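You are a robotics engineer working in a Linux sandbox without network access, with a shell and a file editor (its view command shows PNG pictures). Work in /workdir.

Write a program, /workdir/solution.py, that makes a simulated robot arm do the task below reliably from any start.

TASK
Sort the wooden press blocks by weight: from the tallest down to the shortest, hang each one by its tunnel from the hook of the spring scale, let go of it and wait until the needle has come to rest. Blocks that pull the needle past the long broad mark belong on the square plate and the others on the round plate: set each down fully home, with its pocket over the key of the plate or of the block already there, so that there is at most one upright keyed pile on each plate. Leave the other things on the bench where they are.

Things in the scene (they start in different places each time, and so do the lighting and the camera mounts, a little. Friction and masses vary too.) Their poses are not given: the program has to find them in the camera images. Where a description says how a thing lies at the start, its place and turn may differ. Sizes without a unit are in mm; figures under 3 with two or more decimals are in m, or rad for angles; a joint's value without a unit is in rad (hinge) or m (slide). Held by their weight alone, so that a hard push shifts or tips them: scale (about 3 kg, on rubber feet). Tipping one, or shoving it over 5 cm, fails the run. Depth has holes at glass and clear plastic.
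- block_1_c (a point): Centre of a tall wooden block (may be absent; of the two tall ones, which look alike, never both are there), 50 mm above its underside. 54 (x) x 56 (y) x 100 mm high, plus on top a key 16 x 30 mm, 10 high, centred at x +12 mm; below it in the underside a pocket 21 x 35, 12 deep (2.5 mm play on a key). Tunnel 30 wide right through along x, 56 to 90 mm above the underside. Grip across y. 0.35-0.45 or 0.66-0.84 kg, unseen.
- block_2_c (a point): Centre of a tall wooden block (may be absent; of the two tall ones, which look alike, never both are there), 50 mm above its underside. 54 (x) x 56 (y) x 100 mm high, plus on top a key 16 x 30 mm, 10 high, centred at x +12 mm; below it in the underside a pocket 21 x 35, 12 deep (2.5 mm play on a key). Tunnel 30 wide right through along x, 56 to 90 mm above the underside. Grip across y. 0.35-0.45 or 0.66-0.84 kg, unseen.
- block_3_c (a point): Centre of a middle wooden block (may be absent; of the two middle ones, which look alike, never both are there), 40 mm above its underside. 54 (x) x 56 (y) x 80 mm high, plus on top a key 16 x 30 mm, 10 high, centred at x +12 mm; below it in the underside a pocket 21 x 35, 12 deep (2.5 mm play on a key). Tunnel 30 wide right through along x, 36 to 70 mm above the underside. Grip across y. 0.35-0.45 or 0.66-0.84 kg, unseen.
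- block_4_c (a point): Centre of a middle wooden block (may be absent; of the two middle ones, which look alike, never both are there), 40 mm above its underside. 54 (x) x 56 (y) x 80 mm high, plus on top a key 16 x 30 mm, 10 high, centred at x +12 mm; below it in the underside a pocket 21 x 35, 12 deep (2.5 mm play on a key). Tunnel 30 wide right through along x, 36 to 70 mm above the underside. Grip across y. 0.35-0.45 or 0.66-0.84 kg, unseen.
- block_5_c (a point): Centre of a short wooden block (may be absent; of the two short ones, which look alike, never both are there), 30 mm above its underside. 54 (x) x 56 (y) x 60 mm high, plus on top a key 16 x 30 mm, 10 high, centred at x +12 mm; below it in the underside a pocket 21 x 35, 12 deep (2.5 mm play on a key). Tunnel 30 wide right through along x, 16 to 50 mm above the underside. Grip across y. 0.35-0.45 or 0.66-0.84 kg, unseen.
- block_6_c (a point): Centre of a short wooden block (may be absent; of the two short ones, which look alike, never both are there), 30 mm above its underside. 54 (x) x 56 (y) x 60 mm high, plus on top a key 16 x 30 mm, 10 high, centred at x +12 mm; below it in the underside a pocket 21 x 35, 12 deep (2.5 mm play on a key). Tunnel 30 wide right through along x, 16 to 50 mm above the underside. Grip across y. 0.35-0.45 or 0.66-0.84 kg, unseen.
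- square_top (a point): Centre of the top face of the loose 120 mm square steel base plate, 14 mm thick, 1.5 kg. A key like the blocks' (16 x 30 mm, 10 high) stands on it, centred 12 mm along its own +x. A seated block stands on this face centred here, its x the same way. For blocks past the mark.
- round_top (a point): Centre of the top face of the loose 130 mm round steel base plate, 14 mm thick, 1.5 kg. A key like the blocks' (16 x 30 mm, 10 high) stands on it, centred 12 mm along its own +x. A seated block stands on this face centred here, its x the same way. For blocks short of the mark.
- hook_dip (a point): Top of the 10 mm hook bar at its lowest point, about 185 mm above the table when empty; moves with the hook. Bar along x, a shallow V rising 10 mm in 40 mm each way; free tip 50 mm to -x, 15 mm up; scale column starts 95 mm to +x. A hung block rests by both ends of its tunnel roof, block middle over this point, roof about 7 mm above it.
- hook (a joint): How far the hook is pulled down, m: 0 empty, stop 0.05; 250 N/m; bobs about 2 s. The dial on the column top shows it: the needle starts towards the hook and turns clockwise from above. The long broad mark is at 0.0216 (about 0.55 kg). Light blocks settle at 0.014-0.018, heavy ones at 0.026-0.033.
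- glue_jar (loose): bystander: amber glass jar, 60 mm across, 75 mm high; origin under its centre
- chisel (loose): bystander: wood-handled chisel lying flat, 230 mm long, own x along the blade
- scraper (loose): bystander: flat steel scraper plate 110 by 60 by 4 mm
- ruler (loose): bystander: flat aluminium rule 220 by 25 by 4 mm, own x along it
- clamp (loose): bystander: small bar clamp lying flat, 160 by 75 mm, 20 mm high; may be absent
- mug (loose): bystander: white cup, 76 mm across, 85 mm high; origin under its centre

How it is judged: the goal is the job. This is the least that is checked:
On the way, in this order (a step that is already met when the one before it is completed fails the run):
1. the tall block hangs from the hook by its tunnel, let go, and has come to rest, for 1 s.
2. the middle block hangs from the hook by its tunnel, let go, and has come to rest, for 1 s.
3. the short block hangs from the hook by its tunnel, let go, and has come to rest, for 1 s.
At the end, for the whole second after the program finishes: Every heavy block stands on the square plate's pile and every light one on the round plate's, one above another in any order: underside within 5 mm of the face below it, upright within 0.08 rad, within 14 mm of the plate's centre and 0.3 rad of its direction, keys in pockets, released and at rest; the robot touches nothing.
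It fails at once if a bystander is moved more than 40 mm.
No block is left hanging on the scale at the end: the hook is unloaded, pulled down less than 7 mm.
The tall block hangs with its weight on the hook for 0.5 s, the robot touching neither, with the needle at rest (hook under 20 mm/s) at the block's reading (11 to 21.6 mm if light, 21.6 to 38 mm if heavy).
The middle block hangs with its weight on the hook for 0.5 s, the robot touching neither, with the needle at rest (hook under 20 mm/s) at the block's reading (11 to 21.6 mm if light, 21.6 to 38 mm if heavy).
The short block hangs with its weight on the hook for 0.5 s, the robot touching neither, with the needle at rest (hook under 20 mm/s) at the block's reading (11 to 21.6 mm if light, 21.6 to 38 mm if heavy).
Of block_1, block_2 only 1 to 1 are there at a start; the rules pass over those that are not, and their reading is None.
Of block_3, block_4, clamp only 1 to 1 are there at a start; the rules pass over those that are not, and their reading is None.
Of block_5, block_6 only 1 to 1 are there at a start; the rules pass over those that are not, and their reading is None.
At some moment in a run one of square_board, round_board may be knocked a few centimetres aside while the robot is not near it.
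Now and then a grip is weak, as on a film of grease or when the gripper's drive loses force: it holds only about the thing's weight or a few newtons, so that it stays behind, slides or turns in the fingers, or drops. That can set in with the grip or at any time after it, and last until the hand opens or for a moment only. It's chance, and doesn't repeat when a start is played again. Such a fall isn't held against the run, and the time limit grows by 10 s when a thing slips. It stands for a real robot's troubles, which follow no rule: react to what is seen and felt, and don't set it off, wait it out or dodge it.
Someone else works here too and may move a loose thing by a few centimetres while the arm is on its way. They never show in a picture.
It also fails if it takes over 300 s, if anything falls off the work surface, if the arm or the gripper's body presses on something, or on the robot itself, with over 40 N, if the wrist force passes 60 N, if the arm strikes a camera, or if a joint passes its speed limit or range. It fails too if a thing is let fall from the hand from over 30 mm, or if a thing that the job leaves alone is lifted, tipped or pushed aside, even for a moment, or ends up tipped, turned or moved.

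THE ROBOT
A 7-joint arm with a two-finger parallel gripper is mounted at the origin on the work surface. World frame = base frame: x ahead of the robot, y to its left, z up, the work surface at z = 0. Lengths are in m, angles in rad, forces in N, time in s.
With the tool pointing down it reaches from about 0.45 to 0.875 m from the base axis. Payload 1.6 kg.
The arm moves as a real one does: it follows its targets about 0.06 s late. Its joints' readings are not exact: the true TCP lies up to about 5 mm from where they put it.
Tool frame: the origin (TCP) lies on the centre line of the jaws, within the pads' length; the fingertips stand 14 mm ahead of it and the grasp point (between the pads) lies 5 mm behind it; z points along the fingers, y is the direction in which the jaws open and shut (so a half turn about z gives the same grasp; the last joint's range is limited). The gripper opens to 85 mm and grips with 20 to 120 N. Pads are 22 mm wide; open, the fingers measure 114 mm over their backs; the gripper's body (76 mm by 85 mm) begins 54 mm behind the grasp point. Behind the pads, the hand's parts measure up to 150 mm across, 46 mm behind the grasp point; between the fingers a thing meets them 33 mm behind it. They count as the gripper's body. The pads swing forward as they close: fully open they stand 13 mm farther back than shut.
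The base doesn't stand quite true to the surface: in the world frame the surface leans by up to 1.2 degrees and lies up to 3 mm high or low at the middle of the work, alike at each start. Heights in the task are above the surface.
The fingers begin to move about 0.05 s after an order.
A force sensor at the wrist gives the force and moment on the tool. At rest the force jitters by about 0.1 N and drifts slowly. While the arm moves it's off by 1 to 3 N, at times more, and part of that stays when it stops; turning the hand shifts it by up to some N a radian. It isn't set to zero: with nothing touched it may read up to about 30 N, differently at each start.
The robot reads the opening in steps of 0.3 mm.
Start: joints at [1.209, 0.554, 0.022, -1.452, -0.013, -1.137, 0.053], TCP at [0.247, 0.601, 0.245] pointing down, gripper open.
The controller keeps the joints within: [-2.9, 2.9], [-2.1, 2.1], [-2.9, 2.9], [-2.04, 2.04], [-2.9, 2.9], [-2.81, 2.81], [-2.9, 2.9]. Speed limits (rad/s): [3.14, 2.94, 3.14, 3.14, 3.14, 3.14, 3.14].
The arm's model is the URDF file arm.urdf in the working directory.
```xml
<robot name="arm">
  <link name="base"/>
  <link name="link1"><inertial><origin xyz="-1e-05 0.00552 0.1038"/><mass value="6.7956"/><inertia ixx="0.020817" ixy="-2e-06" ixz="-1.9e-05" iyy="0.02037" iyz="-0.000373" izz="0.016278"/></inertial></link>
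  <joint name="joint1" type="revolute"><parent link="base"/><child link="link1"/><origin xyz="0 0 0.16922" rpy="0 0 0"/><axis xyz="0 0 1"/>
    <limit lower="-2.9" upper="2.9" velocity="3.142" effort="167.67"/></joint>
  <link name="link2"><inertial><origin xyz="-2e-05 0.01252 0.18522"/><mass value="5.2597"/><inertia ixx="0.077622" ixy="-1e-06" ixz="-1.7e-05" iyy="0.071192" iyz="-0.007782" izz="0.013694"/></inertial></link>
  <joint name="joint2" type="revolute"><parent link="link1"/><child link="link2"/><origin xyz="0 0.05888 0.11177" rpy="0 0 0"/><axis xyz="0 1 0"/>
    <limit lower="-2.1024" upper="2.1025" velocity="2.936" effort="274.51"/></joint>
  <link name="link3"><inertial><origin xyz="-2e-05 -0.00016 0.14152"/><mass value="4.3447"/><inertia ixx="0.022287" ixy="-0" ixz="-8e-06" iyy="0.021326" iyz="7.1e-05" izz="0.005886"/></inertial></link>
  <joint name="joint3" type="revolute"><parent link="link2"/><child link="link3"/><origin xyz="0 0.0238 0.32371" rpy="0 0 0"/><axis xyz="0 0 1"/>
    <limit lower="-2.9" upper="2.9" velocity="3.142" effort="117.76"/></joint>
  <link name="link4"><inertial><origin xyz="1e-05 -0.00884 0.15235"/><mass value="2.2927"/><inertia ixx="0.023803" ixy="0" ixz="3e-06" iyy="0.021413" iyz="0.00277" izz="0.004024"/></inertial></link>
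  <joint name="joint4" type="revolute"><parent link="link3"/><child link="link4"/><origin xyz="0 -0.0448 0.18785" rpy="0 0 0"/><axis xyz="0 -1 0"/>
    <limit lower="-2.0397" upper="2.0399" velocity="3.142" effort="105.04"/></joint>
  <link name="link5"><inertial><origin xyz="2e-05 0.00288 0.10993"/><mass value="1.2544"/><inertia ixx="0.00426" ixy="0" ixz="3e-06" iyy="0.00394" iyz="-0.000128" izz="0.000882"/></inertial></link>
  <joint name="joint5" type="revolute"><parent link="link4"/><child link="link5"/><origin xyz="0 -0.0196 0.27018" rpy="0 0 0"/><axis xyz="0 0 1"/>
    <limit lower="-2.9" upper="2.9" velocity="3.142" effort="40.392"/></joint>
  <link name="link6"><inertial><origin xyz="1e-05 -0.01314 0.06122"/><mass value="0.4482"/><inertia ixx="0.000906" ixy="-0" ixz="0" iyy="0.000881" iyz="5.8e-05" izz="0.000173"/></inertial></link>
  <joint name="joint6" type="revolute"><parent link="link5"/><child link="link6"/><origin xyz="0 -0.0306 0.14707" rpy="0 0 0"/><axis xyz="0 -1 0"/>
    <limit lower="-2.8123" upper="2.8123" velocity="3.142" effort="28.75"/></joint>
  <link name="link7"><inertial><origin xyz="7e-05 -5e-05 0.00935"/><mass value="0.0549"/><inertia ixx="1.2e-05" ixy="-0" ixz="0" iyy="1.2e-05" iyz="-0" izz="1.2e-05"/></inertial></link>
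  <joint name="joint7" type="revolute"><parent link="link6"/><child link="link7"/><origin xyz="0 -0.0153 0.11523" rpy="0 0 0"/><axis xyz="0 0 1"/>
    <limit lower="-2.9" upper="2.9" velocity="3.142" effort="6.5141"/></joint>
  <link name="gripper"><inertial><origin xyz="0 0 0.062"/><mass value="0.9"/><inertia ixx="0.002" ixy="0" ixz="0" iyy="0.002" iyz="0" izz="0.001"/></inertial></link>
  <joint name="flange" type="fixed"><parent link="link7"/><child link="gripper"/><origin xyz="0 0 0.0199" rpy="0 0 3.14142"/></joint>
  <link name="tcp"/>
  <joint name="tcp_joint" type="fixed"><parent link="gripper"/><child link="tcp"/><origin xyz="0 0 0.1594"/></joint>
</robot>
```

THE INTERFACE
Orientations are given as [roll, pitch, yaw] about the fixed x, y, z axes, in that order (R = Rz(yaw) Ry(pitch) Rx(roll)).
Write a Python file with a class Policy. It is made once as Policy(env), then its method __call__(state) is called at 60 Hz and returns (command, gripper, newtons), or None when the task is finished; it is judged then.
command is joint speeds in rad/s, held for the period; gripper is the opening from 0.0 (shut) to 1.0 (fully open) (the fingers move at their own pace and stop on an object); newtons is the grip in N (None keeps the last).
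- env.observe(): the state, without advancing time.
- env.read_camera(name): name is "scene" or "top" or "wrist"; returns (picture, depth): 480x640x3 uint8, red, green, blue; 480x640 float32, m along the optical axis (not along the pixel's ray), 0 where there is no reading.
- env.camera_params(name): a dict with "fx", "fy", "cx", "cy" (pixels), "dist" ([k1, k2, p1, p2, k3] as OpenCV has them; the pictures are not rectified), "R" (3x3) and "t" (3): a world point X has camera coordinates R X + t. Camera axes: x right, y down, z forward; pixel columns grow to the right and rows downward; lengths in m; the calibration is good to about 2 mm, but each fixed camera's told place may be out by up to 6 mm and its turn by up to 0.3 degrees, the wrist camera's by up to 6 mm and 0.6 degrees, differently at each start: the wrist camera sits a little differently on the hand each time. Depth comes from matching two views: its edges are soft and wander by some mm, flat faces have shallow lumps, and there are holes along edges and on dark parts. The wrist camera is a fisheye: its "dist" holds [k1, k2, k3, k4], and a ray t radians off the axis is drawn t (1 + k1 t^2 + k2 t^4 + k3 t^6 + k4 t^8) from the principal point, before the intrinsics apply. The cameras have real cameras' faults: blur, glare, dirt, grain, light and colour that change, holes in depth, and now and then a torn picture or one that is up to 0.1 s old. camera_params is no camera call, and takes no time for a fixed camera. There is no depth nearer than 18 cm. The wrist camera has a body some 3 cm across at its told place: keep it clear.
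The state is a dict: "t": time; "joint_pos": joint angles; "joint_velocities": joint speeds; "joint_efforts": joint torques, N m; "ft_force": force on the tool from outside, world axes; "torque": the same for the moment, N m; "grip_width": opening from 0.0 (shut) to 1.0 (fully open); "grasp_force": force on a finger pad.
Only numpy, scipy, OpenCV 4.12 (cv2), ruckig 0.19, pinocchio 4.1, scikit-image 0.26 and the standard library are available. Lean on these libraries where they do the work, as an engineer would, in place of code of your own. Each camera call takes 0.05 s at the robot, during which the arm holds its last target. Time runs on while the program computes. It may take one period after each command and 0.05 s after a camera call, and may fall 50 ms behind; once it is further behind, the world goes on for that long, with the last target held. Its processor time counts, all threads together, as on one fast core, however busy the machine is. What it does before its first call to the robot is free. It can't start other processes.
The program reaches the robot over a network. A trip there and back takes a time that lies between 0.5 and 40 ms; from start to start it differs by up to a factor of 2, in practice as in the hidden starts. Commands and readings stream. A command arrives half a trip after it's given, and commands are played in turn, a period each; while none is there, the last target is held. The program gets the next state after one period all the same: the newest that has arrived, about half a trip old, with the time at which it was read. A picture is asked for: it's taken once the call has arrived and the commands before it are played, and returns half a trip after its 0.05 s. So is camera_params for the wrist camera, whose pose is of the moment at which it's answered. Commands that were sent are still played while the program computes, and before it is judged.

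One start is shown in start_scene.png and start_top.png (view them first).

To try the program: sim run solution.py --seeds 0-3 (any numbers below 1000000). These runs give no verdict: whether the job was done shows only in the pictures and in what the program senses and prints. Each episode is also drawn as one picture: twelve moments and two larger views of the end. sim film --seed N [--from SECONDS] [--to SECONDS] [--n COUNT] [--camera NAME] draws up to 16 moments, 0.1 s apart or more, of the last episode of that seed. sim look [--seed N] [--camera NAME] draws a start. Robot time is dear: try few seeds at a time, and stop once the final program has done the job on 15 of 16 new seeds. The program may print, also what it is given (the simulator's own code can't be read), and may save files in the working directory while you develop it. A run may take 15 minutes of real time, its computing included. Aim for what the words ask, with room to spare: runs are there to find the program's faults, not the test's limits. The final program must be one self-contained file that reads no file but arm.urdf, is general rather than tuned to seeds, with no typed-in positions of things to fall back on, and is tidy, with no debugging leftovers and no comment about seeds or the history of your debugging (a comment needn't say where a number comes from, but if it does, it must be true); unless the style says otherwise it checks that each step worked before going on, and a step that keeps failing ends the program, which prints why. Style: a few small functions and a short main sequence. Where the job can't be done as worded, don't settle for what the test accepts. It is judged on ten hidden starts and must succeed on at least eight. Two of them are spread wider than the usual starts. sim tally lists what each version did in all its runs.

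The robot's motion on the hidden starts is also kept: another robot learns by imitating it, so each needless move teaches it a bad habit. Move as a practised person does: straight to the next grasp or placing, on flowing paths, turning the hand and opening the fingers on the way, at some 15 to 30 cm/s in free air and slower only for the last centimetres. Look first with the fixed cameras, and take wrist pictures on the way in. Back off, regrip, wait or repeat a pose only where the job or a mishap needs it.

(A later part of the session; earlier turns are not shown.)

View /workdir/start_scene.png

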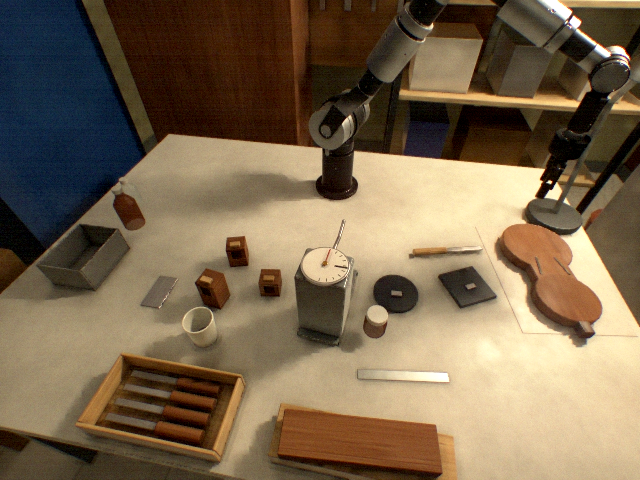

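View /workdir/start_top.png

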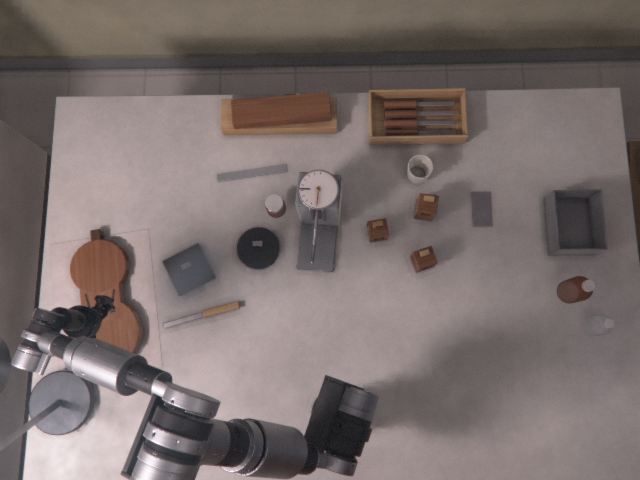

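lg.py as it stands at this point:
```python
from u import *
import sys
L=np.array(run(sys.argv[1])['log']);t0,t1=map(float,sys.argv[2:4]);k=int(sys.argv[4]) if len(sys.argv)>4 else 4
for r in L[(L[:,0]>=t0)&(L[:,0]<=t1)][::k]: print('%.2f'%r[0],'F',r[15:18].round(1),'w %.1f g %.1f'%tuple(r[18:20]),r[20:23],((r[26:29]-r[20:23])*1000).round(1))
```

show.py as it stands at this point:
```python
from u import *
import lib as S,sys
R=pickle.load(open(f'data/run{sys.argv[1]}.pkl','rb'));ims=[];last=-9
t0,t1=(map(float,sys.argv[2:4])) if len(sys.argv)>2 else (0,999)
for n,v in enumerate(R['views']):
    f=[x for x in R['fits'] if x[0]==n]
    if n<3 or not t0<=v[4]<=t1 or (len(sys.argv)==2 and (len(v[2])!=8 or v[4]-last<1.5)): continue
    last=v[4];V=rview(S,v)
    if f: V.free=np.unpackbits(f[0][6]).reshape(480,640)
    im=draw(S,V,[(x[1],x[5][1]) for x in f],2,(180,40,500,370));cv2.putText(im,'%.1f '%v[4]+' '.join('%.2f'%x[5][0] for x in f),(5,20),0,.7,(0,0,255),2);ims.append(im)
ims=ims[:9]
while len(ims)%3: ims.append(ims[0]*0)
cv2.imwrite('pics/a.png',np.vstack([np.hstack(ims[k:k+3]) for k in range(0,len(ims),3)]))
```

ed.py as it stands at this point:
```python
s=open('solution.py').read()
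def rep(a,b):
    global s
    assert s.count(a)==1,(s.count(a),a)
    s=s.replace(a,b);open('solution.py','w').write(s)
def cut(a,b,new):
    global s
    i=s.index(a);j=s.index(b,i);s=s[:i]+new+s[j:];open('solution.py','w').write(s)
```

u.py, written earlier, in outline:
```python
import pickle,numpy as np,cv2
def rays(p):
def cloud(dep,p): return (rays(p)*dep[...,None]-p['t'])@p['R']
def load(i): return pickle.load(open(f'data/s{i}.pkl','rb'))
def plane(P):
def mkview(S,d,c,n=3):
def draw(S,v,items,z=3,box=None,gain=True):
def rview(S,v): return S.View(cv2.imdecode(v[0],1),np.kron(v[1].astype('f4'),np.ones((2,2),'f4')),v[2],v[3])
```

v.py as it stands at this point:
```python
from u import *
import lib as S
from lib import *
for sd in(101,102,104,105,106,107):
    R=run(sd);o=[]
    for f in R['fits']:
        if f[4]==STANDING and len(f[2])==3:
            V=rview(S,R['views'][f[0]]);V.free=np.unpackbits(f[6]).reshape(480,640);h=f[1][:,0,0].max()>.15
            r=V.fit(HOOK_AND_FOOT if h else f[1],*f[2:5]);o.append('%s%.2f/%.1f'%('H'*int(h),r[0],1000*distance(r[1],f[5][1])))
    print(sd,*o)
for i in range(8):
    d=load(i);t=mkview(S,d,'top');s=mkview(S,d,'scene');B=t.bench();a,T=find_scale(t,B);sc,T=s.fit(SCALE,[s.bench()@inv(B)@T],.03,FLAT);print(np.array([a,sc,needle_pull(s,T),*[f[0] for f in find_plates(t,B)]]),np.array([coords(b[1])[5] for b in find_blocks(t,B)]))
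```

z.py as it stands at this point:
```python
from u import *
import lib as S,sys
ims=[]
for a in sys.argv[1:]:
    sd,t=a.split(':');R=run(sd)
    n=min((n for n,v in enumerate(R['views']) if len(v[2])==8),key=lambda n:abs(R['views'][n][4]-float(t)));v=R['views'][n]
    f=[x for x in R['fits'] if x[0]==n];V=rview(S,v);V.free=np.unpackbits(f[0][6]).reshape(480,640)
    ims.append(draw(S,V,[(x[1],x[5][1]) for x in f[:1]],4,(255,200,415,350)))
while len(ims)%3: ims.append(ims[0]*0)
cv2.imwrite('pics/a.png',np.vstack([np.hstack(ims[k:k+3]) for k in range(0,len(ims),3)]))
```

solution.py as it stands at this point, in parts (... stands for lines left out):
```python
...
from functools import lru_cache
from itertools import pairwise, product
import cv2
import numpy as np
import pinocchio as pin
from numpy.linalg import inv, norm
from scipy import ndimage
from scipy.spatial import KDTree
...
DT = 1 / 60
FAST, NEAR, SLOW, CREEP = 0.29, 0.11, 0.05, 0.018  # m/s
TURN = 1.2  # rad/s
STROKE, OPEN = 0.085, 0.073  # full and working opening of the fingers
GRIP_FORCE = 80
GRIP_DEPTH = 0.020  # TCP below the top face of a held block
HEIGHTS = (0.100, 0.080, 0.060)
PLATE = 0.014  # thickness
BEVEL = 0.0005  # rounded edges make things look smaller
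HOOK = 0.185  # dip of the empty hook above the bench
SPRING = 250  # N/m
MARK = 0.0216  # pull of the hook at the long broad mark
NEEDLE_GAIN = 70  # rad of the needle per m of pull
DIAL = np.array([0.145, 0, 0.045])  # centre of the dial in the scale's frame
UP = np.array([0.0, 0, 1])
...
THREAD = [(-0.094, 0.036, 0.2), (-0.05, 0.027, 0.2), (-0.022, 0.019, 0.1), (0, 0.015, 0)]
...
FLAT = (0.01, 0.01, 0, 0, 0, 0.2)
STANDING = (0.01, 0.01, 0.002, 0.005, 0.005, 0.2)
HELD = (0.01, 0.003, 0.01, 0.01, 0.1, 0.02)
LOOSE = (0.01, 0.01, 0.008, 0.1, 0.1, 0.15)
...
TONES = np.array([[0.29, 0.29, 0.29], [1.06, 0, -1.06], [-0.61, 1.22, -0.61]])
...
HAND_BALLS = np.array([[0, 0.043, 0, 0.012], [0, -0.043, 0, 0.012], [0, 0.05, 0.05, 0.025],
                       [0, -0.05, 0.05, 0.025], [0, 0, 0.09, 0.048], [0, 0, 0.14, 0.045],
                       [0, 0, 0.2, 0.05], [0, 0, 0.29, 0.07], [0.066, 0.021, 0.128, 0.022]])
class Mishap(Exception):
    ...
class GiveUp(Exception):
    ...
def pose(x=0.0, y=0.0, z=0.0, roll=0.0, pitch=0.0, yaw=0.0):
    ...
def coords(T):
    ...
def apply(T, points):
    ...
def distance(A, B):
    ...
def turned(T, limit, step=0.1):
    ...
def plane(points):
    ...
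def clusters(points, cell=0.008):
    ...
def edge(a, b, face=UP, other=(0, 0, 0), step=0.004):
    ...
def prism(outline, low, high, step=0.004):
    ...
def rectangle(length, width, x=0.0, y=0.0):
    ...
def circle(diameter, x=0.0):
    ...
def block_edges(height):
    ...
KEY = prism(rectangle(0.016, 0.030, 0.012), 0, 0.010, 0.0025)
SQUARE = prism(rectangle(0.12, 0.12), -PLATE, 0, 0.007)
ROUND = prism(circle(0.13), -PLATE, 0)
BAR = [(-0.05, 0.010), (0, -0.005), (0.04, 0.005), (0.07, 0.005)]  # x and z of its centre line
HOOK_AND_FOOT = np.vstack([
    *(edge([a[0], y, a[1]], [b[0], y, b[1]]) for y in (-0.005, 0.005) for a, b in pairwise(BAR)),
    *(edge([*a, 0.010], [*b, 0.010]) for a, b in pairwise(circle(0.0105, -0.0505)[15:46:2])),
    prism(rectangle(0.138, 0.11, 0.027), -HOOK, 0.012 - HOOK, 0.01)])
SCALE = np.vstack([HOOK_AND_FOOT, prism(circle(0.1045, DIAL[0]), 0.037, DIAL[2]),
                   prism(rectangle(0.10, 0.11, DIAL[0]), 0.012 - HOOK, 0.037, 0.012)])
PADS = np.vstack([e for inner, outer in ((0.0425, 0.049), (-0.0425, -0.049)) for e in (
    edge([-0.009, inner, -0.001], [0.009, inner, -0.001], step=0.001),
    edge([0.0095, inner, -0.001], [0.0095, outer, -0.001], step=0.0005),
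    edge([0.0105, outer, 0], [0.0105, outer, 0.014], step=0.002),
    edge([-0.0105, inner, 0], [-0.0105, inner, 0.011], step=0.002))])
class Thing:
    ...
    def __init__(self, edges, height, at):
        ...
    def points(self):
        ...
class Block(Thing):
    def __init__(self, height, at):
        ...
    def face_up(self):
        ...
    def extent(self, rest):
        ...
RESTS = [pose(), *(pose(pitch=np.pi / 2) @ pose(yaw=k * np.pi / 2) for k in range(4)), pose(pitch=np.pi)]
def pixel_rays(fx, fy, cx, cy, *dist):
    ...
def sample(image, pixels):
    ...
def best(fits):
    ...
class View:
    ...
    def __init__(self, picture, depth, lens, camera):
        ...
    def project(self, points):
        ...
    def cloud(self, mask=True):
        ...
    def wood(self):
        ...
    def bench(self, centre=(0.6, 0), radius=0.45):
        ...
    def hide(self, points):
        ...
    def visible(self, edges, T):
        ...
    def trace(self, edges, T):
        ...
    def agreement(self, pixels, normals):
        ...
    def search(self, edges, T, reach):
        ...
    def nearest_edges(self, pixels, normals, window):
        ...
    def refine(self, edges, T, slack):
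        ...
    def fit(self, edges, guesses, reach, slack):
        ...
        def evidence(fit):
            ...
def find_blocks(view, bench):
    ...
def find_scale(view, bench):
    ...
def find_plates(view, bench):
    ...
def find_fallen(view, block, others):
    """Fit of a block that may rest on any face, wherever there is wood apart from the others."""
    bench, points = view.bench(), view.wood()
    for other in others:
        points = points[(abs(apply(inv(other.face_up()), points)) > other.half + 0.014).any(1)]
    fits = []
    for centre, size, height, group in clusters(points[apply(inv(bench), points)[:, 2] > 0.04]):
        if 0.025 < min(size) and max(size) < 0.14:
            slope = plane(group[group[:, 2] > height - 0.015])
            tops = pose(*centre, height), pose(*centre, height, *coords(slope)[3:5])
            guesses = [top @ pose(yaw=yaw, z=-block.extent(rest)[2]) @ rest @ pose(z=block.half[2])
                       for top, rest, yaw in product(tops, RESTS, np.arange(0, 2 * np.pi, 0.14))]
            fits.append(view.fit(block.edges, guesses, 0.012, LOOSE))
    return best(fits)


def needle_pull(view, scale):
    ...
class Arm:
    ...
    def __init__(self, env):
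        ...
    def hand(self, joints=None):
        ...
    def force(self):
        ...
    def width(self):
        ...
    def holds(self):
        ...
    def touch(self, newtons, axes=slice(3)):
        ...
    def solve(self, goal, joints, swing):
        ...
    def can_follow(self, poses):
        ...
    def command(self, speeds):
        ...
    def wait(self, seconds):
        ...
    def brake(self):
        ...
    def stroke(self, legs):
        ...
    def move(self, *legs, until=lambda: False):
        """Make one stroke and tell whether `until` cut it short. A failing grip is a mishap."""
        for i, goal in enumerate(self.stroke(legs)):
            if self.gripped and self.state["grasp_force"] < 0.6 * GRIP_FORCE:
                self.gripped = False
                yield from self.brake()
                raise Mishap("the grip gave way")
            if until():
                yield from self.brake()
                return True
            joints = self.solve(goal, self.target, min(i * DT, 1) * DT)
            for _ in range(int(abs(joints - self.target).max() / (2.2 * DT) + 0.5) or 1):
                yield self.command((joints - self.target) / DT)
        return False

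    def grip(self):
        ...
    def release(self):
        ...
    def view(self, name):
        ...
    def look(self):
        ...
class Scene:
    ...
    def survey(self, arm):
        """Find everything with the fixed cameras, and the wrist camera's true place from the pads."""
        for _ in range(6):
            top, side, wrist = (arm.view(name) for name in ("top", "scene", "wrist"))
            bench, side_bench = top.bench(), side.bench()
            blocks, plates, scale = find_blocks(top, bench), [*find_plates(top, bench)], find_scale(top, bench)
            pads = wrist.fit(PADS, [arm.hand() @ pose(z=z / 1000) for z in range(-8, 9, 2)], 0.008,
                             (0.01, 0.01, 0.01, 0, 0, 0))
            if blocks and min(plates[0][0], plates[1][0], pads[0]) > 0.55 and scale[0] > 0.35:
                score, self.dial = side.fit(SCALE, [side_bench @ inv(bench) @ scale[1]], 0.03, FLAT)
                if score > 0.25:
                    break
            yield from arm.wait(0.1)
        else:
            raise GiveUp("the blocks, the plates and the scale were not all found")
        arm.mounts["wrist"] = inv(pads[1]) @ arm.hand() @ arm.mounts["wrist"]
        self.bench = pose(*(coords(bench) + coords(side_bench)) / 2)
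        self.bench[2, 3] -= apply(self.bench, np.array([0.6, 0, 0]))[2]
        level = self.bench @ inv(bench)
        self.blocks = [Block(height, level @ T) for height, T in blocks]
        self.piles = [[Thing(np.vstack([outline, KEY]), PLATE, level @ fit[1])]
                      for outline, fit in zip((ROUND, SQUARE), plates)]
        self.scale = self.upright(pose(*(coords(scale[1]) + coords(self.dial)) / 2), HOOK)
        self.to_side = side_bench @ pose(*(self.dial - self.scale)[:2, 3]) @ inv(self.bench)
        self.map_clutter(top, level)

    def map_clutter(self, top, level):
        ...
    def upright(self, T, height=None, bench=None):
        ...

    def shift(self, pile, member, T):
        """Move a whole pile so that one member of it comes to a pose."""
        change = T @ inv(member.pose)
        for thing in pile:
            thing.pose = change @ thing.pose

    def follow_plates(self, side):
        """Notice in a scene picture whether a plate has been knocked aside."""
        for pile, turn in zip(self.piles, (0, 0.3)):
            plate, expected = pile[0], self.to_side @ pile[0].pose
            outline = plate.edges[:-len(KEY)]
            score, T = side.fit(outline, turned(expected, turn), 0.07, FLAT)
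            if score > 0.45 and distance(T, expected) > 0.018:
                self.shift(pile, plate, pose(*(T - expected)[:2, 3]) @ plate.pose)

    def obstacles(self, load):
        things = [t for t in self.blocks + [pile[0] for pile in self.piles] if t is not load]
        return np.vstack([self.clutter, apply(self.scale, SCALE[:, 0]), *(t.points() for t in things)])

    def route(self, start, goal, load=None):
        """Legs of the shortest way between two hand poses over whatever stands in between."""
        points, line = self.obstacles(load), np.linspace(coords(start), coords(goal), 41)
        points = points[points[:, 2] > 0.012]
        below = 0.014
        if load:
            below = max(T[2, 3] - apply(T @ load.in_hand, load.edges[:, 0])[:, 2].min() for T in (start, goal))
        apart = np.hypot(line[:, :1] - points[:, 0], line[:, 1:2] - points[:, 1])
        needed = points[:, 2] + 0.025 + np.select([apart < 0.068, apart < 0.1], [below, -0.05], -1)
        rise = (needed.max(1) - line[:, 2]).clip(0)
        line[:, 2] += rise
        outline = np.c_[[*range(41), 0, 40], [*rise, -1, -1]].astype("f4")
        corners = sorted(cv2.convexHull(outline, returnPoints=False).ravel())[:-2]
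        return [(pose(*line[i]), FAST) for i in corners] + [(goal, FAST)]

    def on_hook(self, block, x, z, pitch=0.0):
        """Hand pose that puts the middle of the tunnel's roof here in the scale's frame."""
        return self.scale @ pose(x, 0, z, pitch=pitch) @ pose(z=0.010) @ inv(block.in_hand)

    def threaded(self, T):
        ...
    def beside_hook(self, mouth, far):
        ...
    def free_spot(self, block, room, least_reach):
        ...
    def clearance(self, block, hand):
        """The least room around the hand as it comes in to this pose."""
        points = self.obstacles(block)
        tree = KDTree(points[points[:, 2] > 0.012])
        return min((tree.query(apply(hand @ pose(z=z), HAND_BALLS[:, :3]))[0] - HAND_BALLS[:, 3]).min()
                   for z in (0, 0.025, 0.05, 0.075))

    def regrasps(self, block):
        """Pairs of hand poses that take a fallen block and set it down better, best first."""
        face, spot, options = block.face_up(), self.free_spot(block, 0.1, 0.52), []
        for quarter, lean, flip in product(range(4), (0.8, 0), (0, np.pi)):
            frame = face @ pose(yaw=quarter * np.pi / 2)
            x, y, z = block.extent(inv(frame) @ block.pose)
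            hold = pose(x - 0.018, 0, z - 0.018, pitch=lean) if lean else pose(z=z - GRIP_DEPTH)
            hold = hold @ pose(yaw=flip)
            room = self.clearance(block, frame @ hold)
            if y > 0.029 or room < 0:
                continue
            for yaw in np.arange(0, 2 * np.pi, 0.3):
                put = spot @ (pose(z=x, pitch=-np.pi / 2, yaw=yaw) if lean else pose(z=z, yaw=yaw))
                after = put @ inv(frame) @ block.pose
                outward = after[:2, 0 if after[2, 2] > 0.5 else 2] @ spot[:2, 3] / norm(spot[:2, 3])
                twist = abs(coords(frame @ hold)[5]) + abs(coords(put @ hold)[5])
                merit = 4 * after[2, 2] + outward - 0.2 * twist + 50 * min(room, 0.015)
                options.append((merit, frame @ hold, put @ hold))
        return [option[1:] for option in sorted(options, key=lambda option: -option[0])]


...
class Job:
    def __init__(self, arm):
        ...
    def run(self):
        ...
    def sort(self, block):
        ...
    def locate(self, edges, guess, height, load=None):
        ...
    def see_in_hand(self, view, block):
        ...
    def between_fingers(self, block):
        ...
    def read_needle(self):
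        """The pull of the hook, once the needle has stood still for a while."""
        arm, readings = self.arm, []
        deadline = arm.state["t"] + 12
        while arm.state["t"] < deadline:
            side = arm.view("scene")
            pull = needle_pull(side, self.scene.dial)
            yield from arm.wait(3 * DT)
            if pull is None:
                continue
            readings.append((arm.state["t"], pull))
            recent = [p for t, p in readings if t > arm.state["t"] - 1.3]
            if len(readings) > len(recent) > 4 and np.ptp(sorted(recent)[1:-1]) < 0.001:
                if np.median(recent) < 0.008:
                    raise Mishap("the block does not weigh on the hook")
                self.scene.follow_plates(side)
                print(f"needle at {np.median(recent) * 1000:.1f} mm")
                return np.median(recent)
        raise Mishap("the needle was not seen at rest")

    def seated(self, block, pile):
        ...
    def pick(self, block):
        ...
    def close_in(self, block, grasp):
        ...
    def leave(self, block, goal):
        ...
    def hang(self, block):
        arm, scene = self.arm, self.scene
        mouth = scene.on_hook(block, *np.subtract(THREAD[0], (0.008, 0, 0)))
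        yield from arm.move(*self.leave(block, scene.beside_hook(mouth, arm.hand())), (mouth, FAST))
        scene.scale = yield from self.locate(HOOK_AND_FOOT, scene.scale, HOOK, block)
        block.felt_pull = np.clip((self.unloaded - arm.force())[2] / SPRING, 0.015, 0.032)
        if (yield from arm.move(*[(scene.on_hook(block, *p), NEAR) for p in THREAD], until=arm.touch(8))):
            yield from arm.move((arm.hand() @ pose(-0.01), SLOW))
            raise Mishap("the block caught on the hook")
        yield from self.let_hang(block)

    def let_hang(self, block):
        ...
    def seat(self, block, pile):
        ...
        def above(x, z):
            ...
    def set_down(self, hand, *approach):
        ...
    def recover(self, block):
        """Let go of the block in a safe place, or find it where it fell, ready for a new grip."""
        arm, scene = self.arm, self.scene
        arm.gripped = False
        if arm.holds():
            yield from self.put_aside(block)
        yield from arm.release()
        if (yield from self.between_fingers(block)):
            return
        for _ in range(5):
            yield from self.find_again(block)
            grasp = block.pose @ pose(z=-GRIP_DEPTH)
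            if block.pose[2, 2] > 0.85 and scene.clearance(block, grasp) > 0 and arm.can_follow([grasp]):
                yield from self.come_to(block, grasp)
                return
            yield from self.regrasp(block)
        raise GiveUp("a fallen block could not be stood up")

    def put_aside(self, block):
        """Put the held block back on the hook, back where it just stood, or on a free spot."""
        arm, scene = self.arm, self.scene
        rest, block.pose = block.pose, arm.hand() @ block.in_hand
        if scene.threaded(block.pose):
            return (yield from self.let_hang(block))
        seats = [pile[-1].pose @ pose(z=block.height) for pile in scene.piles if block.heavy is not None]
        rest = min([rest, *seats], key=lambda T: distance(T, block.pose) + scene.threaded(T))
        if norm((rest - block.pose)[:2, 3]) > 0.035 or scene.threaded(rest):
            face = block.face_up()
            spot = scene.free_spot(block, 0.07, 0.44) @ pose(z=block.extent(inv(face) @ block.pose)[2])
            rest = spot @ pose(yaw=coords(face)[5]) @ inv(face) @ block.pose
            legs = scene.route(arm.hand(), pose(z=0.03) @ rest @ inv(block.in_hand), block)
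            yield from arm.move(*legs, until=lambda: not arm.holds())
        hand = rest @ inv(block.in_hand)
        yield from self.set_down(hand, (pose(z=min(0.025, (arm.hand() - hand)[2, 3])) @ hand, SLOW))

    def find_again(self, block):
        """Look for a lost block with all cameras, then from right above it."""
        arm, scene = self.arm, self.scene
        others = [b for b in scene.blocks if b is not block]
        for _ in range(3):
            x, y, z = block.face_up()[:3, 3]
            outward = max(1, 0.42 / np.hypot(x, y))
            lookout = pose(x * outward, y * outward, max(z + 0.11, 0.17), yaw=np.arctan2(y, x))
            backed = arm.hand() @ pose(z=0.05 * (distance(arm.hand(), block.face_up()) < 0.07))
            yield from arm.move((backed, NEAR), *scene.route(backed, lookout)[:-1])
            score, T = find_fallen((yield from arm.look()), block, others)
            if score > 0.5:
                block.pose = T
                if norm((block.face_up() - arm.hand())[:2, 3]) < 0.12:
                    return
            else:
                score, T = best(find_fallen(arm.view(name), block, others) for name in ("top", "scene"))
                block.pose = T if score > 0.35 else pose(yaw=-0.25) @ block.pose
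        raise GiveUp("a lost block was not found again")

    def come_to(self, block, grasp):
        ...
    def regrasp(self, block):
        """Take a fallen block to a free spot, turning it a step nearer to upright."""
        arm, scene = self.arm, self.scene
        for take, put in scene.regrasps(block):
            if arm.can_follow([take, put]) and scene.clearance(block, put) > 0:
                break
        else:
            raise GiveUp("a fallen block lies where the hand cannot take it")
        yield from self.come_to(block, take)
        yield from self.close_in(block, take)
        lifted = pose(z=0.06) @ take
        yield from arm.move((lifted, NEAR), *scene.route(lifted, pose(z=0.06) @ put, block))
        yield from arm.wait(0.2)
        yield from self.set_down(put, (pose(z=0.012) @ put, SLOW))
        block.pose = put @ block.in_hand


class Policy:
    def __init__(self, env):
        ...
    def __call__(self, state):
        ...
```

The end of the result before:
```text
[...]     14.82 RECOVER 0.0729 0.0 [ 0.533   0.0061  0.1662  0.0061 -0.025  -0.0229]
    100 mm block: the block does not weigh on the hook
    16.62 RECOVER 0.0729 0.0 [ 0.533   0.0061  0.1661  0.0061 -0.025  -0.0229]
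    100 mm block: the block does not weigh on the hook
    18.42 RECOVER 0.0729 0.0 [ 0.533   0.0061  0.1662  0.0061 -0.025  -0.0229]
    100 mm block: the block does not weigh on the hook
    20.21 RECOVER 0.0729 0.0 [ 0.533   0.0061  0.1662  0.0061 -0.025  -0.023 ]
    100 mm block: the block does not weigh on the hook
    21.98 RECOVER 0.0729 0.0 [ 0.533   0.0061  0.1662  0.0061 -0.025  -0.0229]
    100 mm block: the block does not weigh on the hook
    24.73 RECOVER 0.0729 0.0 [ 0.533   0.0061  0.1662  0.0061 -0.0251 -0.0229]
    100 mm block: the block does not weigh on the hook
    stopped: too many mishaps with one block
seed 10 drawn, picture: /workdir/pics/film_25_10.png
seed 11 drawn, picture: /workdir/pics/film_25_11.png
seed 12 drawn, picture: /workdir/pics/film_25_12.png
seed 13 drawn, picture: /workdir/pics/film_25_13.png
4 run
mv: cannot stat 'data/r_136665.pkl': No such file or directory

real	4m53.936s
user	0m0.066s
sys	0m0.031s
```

```bash
cd /workdir; sim film --seed 12 --from 14 --to 23.8 --n 16 --camera scene; sim film --seed 10 --from 12.5 --to 52 --n 16 --camera scene; python3 lg.py 10 23.3 24.4 4;  python3 lg.py 10 51 52.2 4; python3 show.py 10 8 49
```

View /workdir/pics/film_25_12.png

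```text
picture: /workdir/pics/part_1_12.png
picture: /workdir/pics/part_2_10.png
23.30 F [ 4.5 21.1 14.1] w 72.9 g 0.0 [0.3317 0.0384 0.0396] [-1.  -2.7 -2.2]
23.37 F [ 3.6 21.6 13.1] w 72.9 g 0.0 [0.3308 0.0362 0.0374] [-1.  -2.8 -2.2]
23.43 F [ 3.8 21.6 13.4] w 72.9 g 0.0 [0.3298 0.034  0.0352] [-0.9 -2.9 -2.2]
23.50 F [ 3.7 22.5 13.8] w 72.9 g 0.0 [0.3288 0.0318 0.033 ] [-1.  -3.  -2.2]
23.57 F [ 4.6 22.  13.9] w 72.9 g 0.0 [0.3279 0.0294 0.0309] [-0.9 -2.8 -2. ]
23.63 F [ 3.8 21.1 13.9] w 72.9 g 0.0 [0.3269 0.027  0.0289] [-0.5 -1.5 -1.1]
23.70 F [ 4.3 22.2 13. ] w 72.9 g 0.0 [0.3263 0.0252 0.0277] [ 0.1  0.  -0.1]
23.77 F [ 4.3 21.8 13.1] w 72.9 g 0.0 [0.3262 0.0248 0.0275] [0.2 0.4 0.1]
23.83 F [ 3.9 21.8 12.6] w 67.1 g 0.0 [0.3262 0.0249 0.0275] [0.2 0.3 0. ]
23.90 F [ 4.1 22.7 13.8] w 57.9 g 0.9 [0.3263 0.0251 0.0277] [ 0.1  0.2 -0.1]
23.97 F [ 3.8 21.4 12.7] w 54.8 g 83.8 [0.3264 0.0251 0.0281] [-0.   0.2 -0.5]
24.03 F [ 4.  21.4 12.6] w 54.8 g 83.8 [0.3265 0.0252 0.0281] [-0.   0.1 -0.5]
24.10 F [ 4.  21.2 13.4] w 54.8 g 83.8 [0.3265 0.0252 0.0281] [-0.1  0.1 -0.3]
24.17 F [ 4.  21.2 12.3] w 54.8 g 85.6 [0.3265 0.0252 0.0281] [-0.1  0.   0.7]
24.23 F [ 3.6 21.5 11.7] w 55.5 g 19.4 [0.3266 0.0256 0.0283] [-0.2 -0.3  0.3]
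24.30 F [ 4.  21.3 12.2] w 55.5 g 16.5 [0.3267 0.0258 0.0284] [-0.3 -0.6 -0.7]
24.37 F [ 4.6 22.4 14. ] w 55.5 g 16.1 [0.3267 0.0257 0.0284] [-0.2 -0.6 -1.8]
51.00 F [ 3.8 21.5 13.2] w 72.9 g 0.0 [0.5218 0.2563 0.0462] [-2.1 -1.5 -3. ]
51.07 F [ 4.  22.2 14.1] w 72.9 g 0.0 [0.5197 0.2549 0.0437] [-2.1 -1.4 -2.8]
51.13 F [ 3.7 22.1 13.6] w 72.9 g 0.0 [0.5177 0.2535 0.0412] [-2.  -1.4 -2.7]
51.20 F [ 4.7 22.  13. ] w 72.9 g 0.0 [0.5158 0.2521 0.0389] [-2.  -1.4 -2.7]
51.27 F [ 4.  22.  13.5] w 72.9 g 0.0 [0.5138 0.2507 0.0365] [-2.  -1.4 -2.7]
51.33 F [ 3.6 22.  13.5] w 72.9 g 0.0 [0.5118 0.2493 0.0342] [-1.7 -1.2 -2.3]
51.40 F [ 4.2 22.5 13.5] w 72.9 g 0.0 [0.5101 0.2481 0.0322] [-0.7 -0.5 -1.2]
51.47 F [ 4.2 22.2 13.3] w 72.9 g 0.0 [0.5092 0.2475 0.0313] [ 0.1  0.1 -0.3]
51.53 F [ 4.4 22.5 13.6] w 72.9 g 0.0 [0.5091 0.2475 0.0312] [ 0.2  0.1 -0.2]
51.60 F [ 4.2 22.5 13.6] w 65.1 g 0.0 [0.5091 0.2475 0.0312] [ 0.2  0.1 -0.2]
51.67 F [11.1 25.3 25.3] w 55.5 g 26.2 [0.5091 0.2475 0.0313] [ 0.2  0.1 -0.3]
51.73 F [ 4.5 22.4 19.4] w 54.8 g 83.9 [0.509  0.2474 0.0315] [ 0.3  0.1 -0.5]
51.80 F [ 4.  22.3 18.6] w 54.8 g 83.9 [0.509  0.2474 0.0315] [ 0.4  0.1 -0.5]
51.87 F [ 3.8 22.8 16. ] w 54.8 g 85.2 [0.509  0.2475 0.0314] [ 0.4  0.1 -0.1]
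51.93 F [ 3.1 22.4 12.7] w 55.5 g 30.7 [0.509  0.2475 0.0313] [0.3 0.  0.4]
52.00 F [ 3.7 22.6 12.5] w 55.5 g 24.0 [0.509  0.2476 0.0313] [ 0.1 -0.   0. ]
52.07 F [ 3.6 22.6 12.8] w 55.5 g 23.5 [0.5091 0.2476 0.0313] [-0.1 -0.1 -1. ]
52.13 F [ 4.  22.8 15.1] w 55.5 g 23.2 [0.5091 0.2476 0.0313] [-0.1 -0.1 -2.1]
52.20 F [ 4.  23.5 15.9] w 55.5 g 23.5 [0.5091 0.2475 0.0307] [-0.2 -0.1 -2.7]
```

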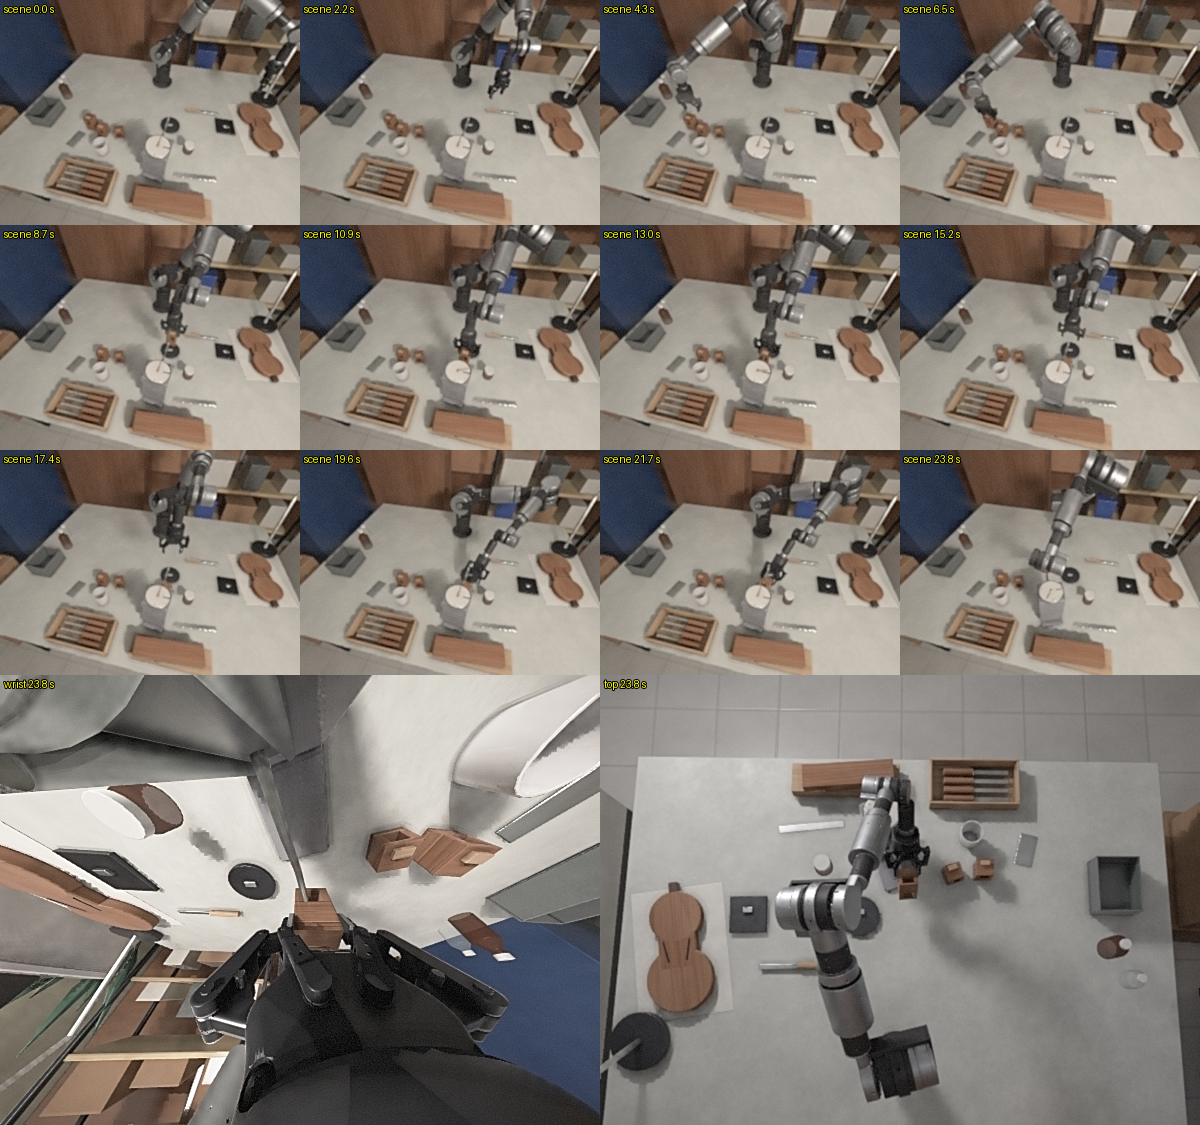

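```bash
cd /workdir; python3 - <<'E'
from ed import *
cut("    def route(self","        line[:, 2] += rise",'''    def route(self, start, goal, load=None):
        """Legs of the shortest way between two hand poses over whatever stands in between."""
        line, balls = np.linspace(coords(start), coords(goal), 41), HAND_BALLS
        if load:
            centres = apply(load.in_hand, np.outer([-0.025, 0.038 - load.height], UP))
            balls = np.vstack([balls, np.c_[centres, [0.044, 0.044]]])
        tracks = np.array([apply(pose(*point), balls[:, :3]) for point in line])
        points, rise = self.obstacles(load), np.zeros(41)
        points = points[(points[:, 2] > 0.012) & (points > tracks.min((0, 1)) - 0.1).all(1)
                        & (points < tracks.max((0, 1)) + 0.1).all(1)]
        for (x, y, z), radius in zip(tracks.transpose(1, 2, 0)[..., None], balls[:, 3]):
            under = (x - points[:, 0]) ** 2 + (y - points[:, 1]) ** 2 < (radius + MARGIN) ** 2
            rise = np.maximum(rise, (under * (points[:, 2] + radius + MARGIN - z)).max(1, initial=0))
''')
rep("HEIGHTS = ","MARGIN = 0.022  # room kept around the hand and its load in free air\nHEIGHTS = ")
cut("    def follow_plates","        for pile, turn",'''    def follow(self, side):
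        """Notice in a scene picture whether the scale or a plate has been moved."""
        score, T = side.fit(SCALE, [self.dial], 0, FLAT)
        if score < 0.7 * self.dial_score:
            score, T = side.fit(SCALE, turned(self.dial, 0.24, 0.04), 0.06, FLAT)
        if score > 0.55 * self.dial_score and distance(T, self.dial) > 0.004:
            self.dial = T
            if distance(inv(self.to_side) @ T, self.scale) > 0.015:
                self.scale = self.upright(inv(self.to_side) @ T, HOOK)
''')
rep("                score, self.dial = side.fit(SCALE, [side_bench @ inv(bench) @ scale[1]], 0.03, FLAT)\n                if score > 0.25:","                self.dial_score, self.dial = side.fit(SCALE, [side_bench @ inv(bench) @ scale[1]], 0.03, FLAT)\n                if self.dial_score > 0.2:")
cut("    def follow(","    def obstacles",'''    def follow_scale(self, side):
        """Keep track of the scale in a scene picture, and return by how much it has been moved."""
        before, (score, T) = self.dial, side.fit(SCALE, [self.dial], 0, FLAT)
        if score < 0.7 * self.dial_score:
            score, T = side.fit(SCALE, turned(self.dial, 0.24, 0.04), 0.06, FLAT)
        if score > 0.55 * self.dial_score and distance(T, before) > 0.004:
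            self.dial = T
        return inv(before) @ self.dial

    def follow_pile(self, side, pile):
        """Notice in a scene picture whether a plate has been knocked aside."""
        plate, expected = pile[0], self.to_side @ pile[0].pose
        score, T = side.fit(plate.edges[:-len(KEY)], turned(expected, 0.3, 0.15), 0.08, FLAT)
        if score > 0.45 and distance(T, expected) > 0.018:
            self.shift(pile, plate, pose(*(T - expected)[:2, 3]) @ plate.pose)

''')
rep("                self.scene.follow_plates(side)\n","                for pile in self.scene.piles:\n                    self.scene.follow_pile(side, pile)\n")
rep('''        deadline = arm.state["t"] + 12
''','''        deadline = arm.state["t"] + 12
        self.scene.follow_scale(arm.view("scene"))
''')
rep('''        mouth = scene.on_hook(block, *np''','''        scene.scale = scene.scale @ scene.follow_scale(arm.view("scene"))
        mouth = scene.on_hook(block, *np''')
rep("pads[0]) > 0.55 and scale[0] > 0.35","pads[0]) > 0.45 and scale[0] > 0.25")
# general guard
rep('''A failing grip is a mishap."""
        for i, goal in enumerate(self.stroke(legs)):
            if self.gripped and self.state["grasp_force"] < 0.6 * GRIP_FORCE:
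                self.gripped = False
                yield from self.brake()
                raise Mishap("the grip gave way")
            if until():
                yield from self.brake()
                return True
''','''A slip or a knock is a mishap."""
        knocked = self.touch(25)
        for i, goal in enumerate(self.stroke(legs)):
            if until():
                yield from self.brake()
                return True
            slipping = self.gripped and self.state["grasp_force"] < 0.6 * GRIP_FORCE
            if slipping or knocked():
                self.target, stopped = self.target, np.array(self.state["joint_pos"])
                yield from self.brake()
                raise Mishap("the grip gave way" if slipping else "the hand ran into something")
''')
rep('''                self.target, stopped = self.target, np.array(self.state["joint_pos"])\n''','')
rep("        if 0.025 < min(size) and max(size) < 0.14:","        if 0.025 < min(size) and max(size) < 0.14 and height < 0.3 and norm(centre - block.pose[:2, 3]) < 0.4:")
cut("        for quarter, lean, flip","                after = put",'''        for quarter, lean, flip in product(range(4), (0.8, 0.4, 0), (0, np.pi)):
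            frame = face @ pose(yaw=quarter * np.pi / 2)
            x, y, z = block.extent(inv(frame) @ block.pose)
            hold = pose(x - 0.018 if lean else 0, 0, z - 0.018, pitch=lean) @ pose(yaw=flip)
            room = self.clearance(block, frame @ hold)
            if y > 0.031 or room < 0 or not reachable([frame @ hold]):
                continue
            for tip, yaw in product({False, lean > 0.7}, np.arange(0, 2 * np.pi, 0.3)):
                put = spot @ (pose(z=x, pitch=-np.pi / 2, yaw=yaw) if tip else pose(z=z, yaw=yaw))
''')
rep("def regrasps(self, block):","def regrasps(self, block, reachable):")
rep("scene.regrasps(block)","scene.regrasps(block, arm.can_follow)")
cut("        arm.gripped = False\n        if arm.holds()","        for _ in range(5):",'''        arm.gripped = False
        if arm.holds():
            yield from self.put_aside(block)
        elif arm.opening == 0:
            block.pose = arm.hand() @ block.in_hand
        yield from arm.release()
        if min(block.pose[2, 2], block.in_hand[0, 0]) > 0.85 and (yield from self.between_fingers(block)):
            return
''')
rep('''(arm.hand() - hand)[2, 3])) @ hand, SLOW))
''','''(arm.hand() - hand)[2, 3])) @ hand, SLOW))
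        block.pose = arm.hand() @ block.in_hand
''')
rep('''            yield from arm.move(*legs, until=lambda: not arm.holds())
''','''            yield from arm.move(*legs, until=lambda: not arm.holds())
''')
cut("            x, y, z = block.face_up()","            score, T = find_fallen((yield",'''            x, y, z = block.face_up()[:3, 3]
            lean = np.clip(2.5 * (0.46 - np.hypot(x, y)), 0, 0.8)  # brings places near the base into view
            lookout = pose(x, y, min(z, 0.06), pitch=lean, yaw=np.arctan2(y, x)) @ pose(z=0.12)
            backed = arm.hand() @ pose(z=0.05 * (arm.hand()[2, 3] < 0.14))
            yield from arm.move((backed, NEAR), *scene.route(backed, lookout)[:-1])
''')
rep("if norm((block.face_up() - arm.hand())[:2, 3]) < 0.12:","if norm(block.face_up()[:2, 3] - (x, y)) < 0.08:")
E
cp solution.py lib.py; cat > v.py <<'E'
from u import *
import lib as S
from lib import *
ims=[]
for sd,t in((106,7.97),(101,36.79),(104,42.2)):
    R=run(sd)
    for n,v in enumerate(R['views']):
        if abs(v[4]-t)<.1:
            f=[x for x in R['fits'] if x[0]==n][1];V=rview(S,v);r=V.fit(HOOK_AND_FOOT,*f[2:5]);print(r[0],coords(inv(f[5][1])@r[1]))
            ims.append(draw(S,V,[(HOOK_AND_FOOT,r[1])],5,(260,0,390,250)))
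cv2.imwrite('pics/a.png',np.hstack(ims))
E
python3 v.py
```

View /workdir/pics/a.png

```text
0.5254901677093615 [ 0.0028 -0.0001 -0.0004  0.0008  0.0004 -0.0022]
0.4709621071305794 [ 0.0079 -0.     -0.0008 -0.0013  0.0012 -0.0067]
0.6006944319098909 [ 0.0036 -0.     -0.0003  0.0018 -0.0004 -0.    ]
```

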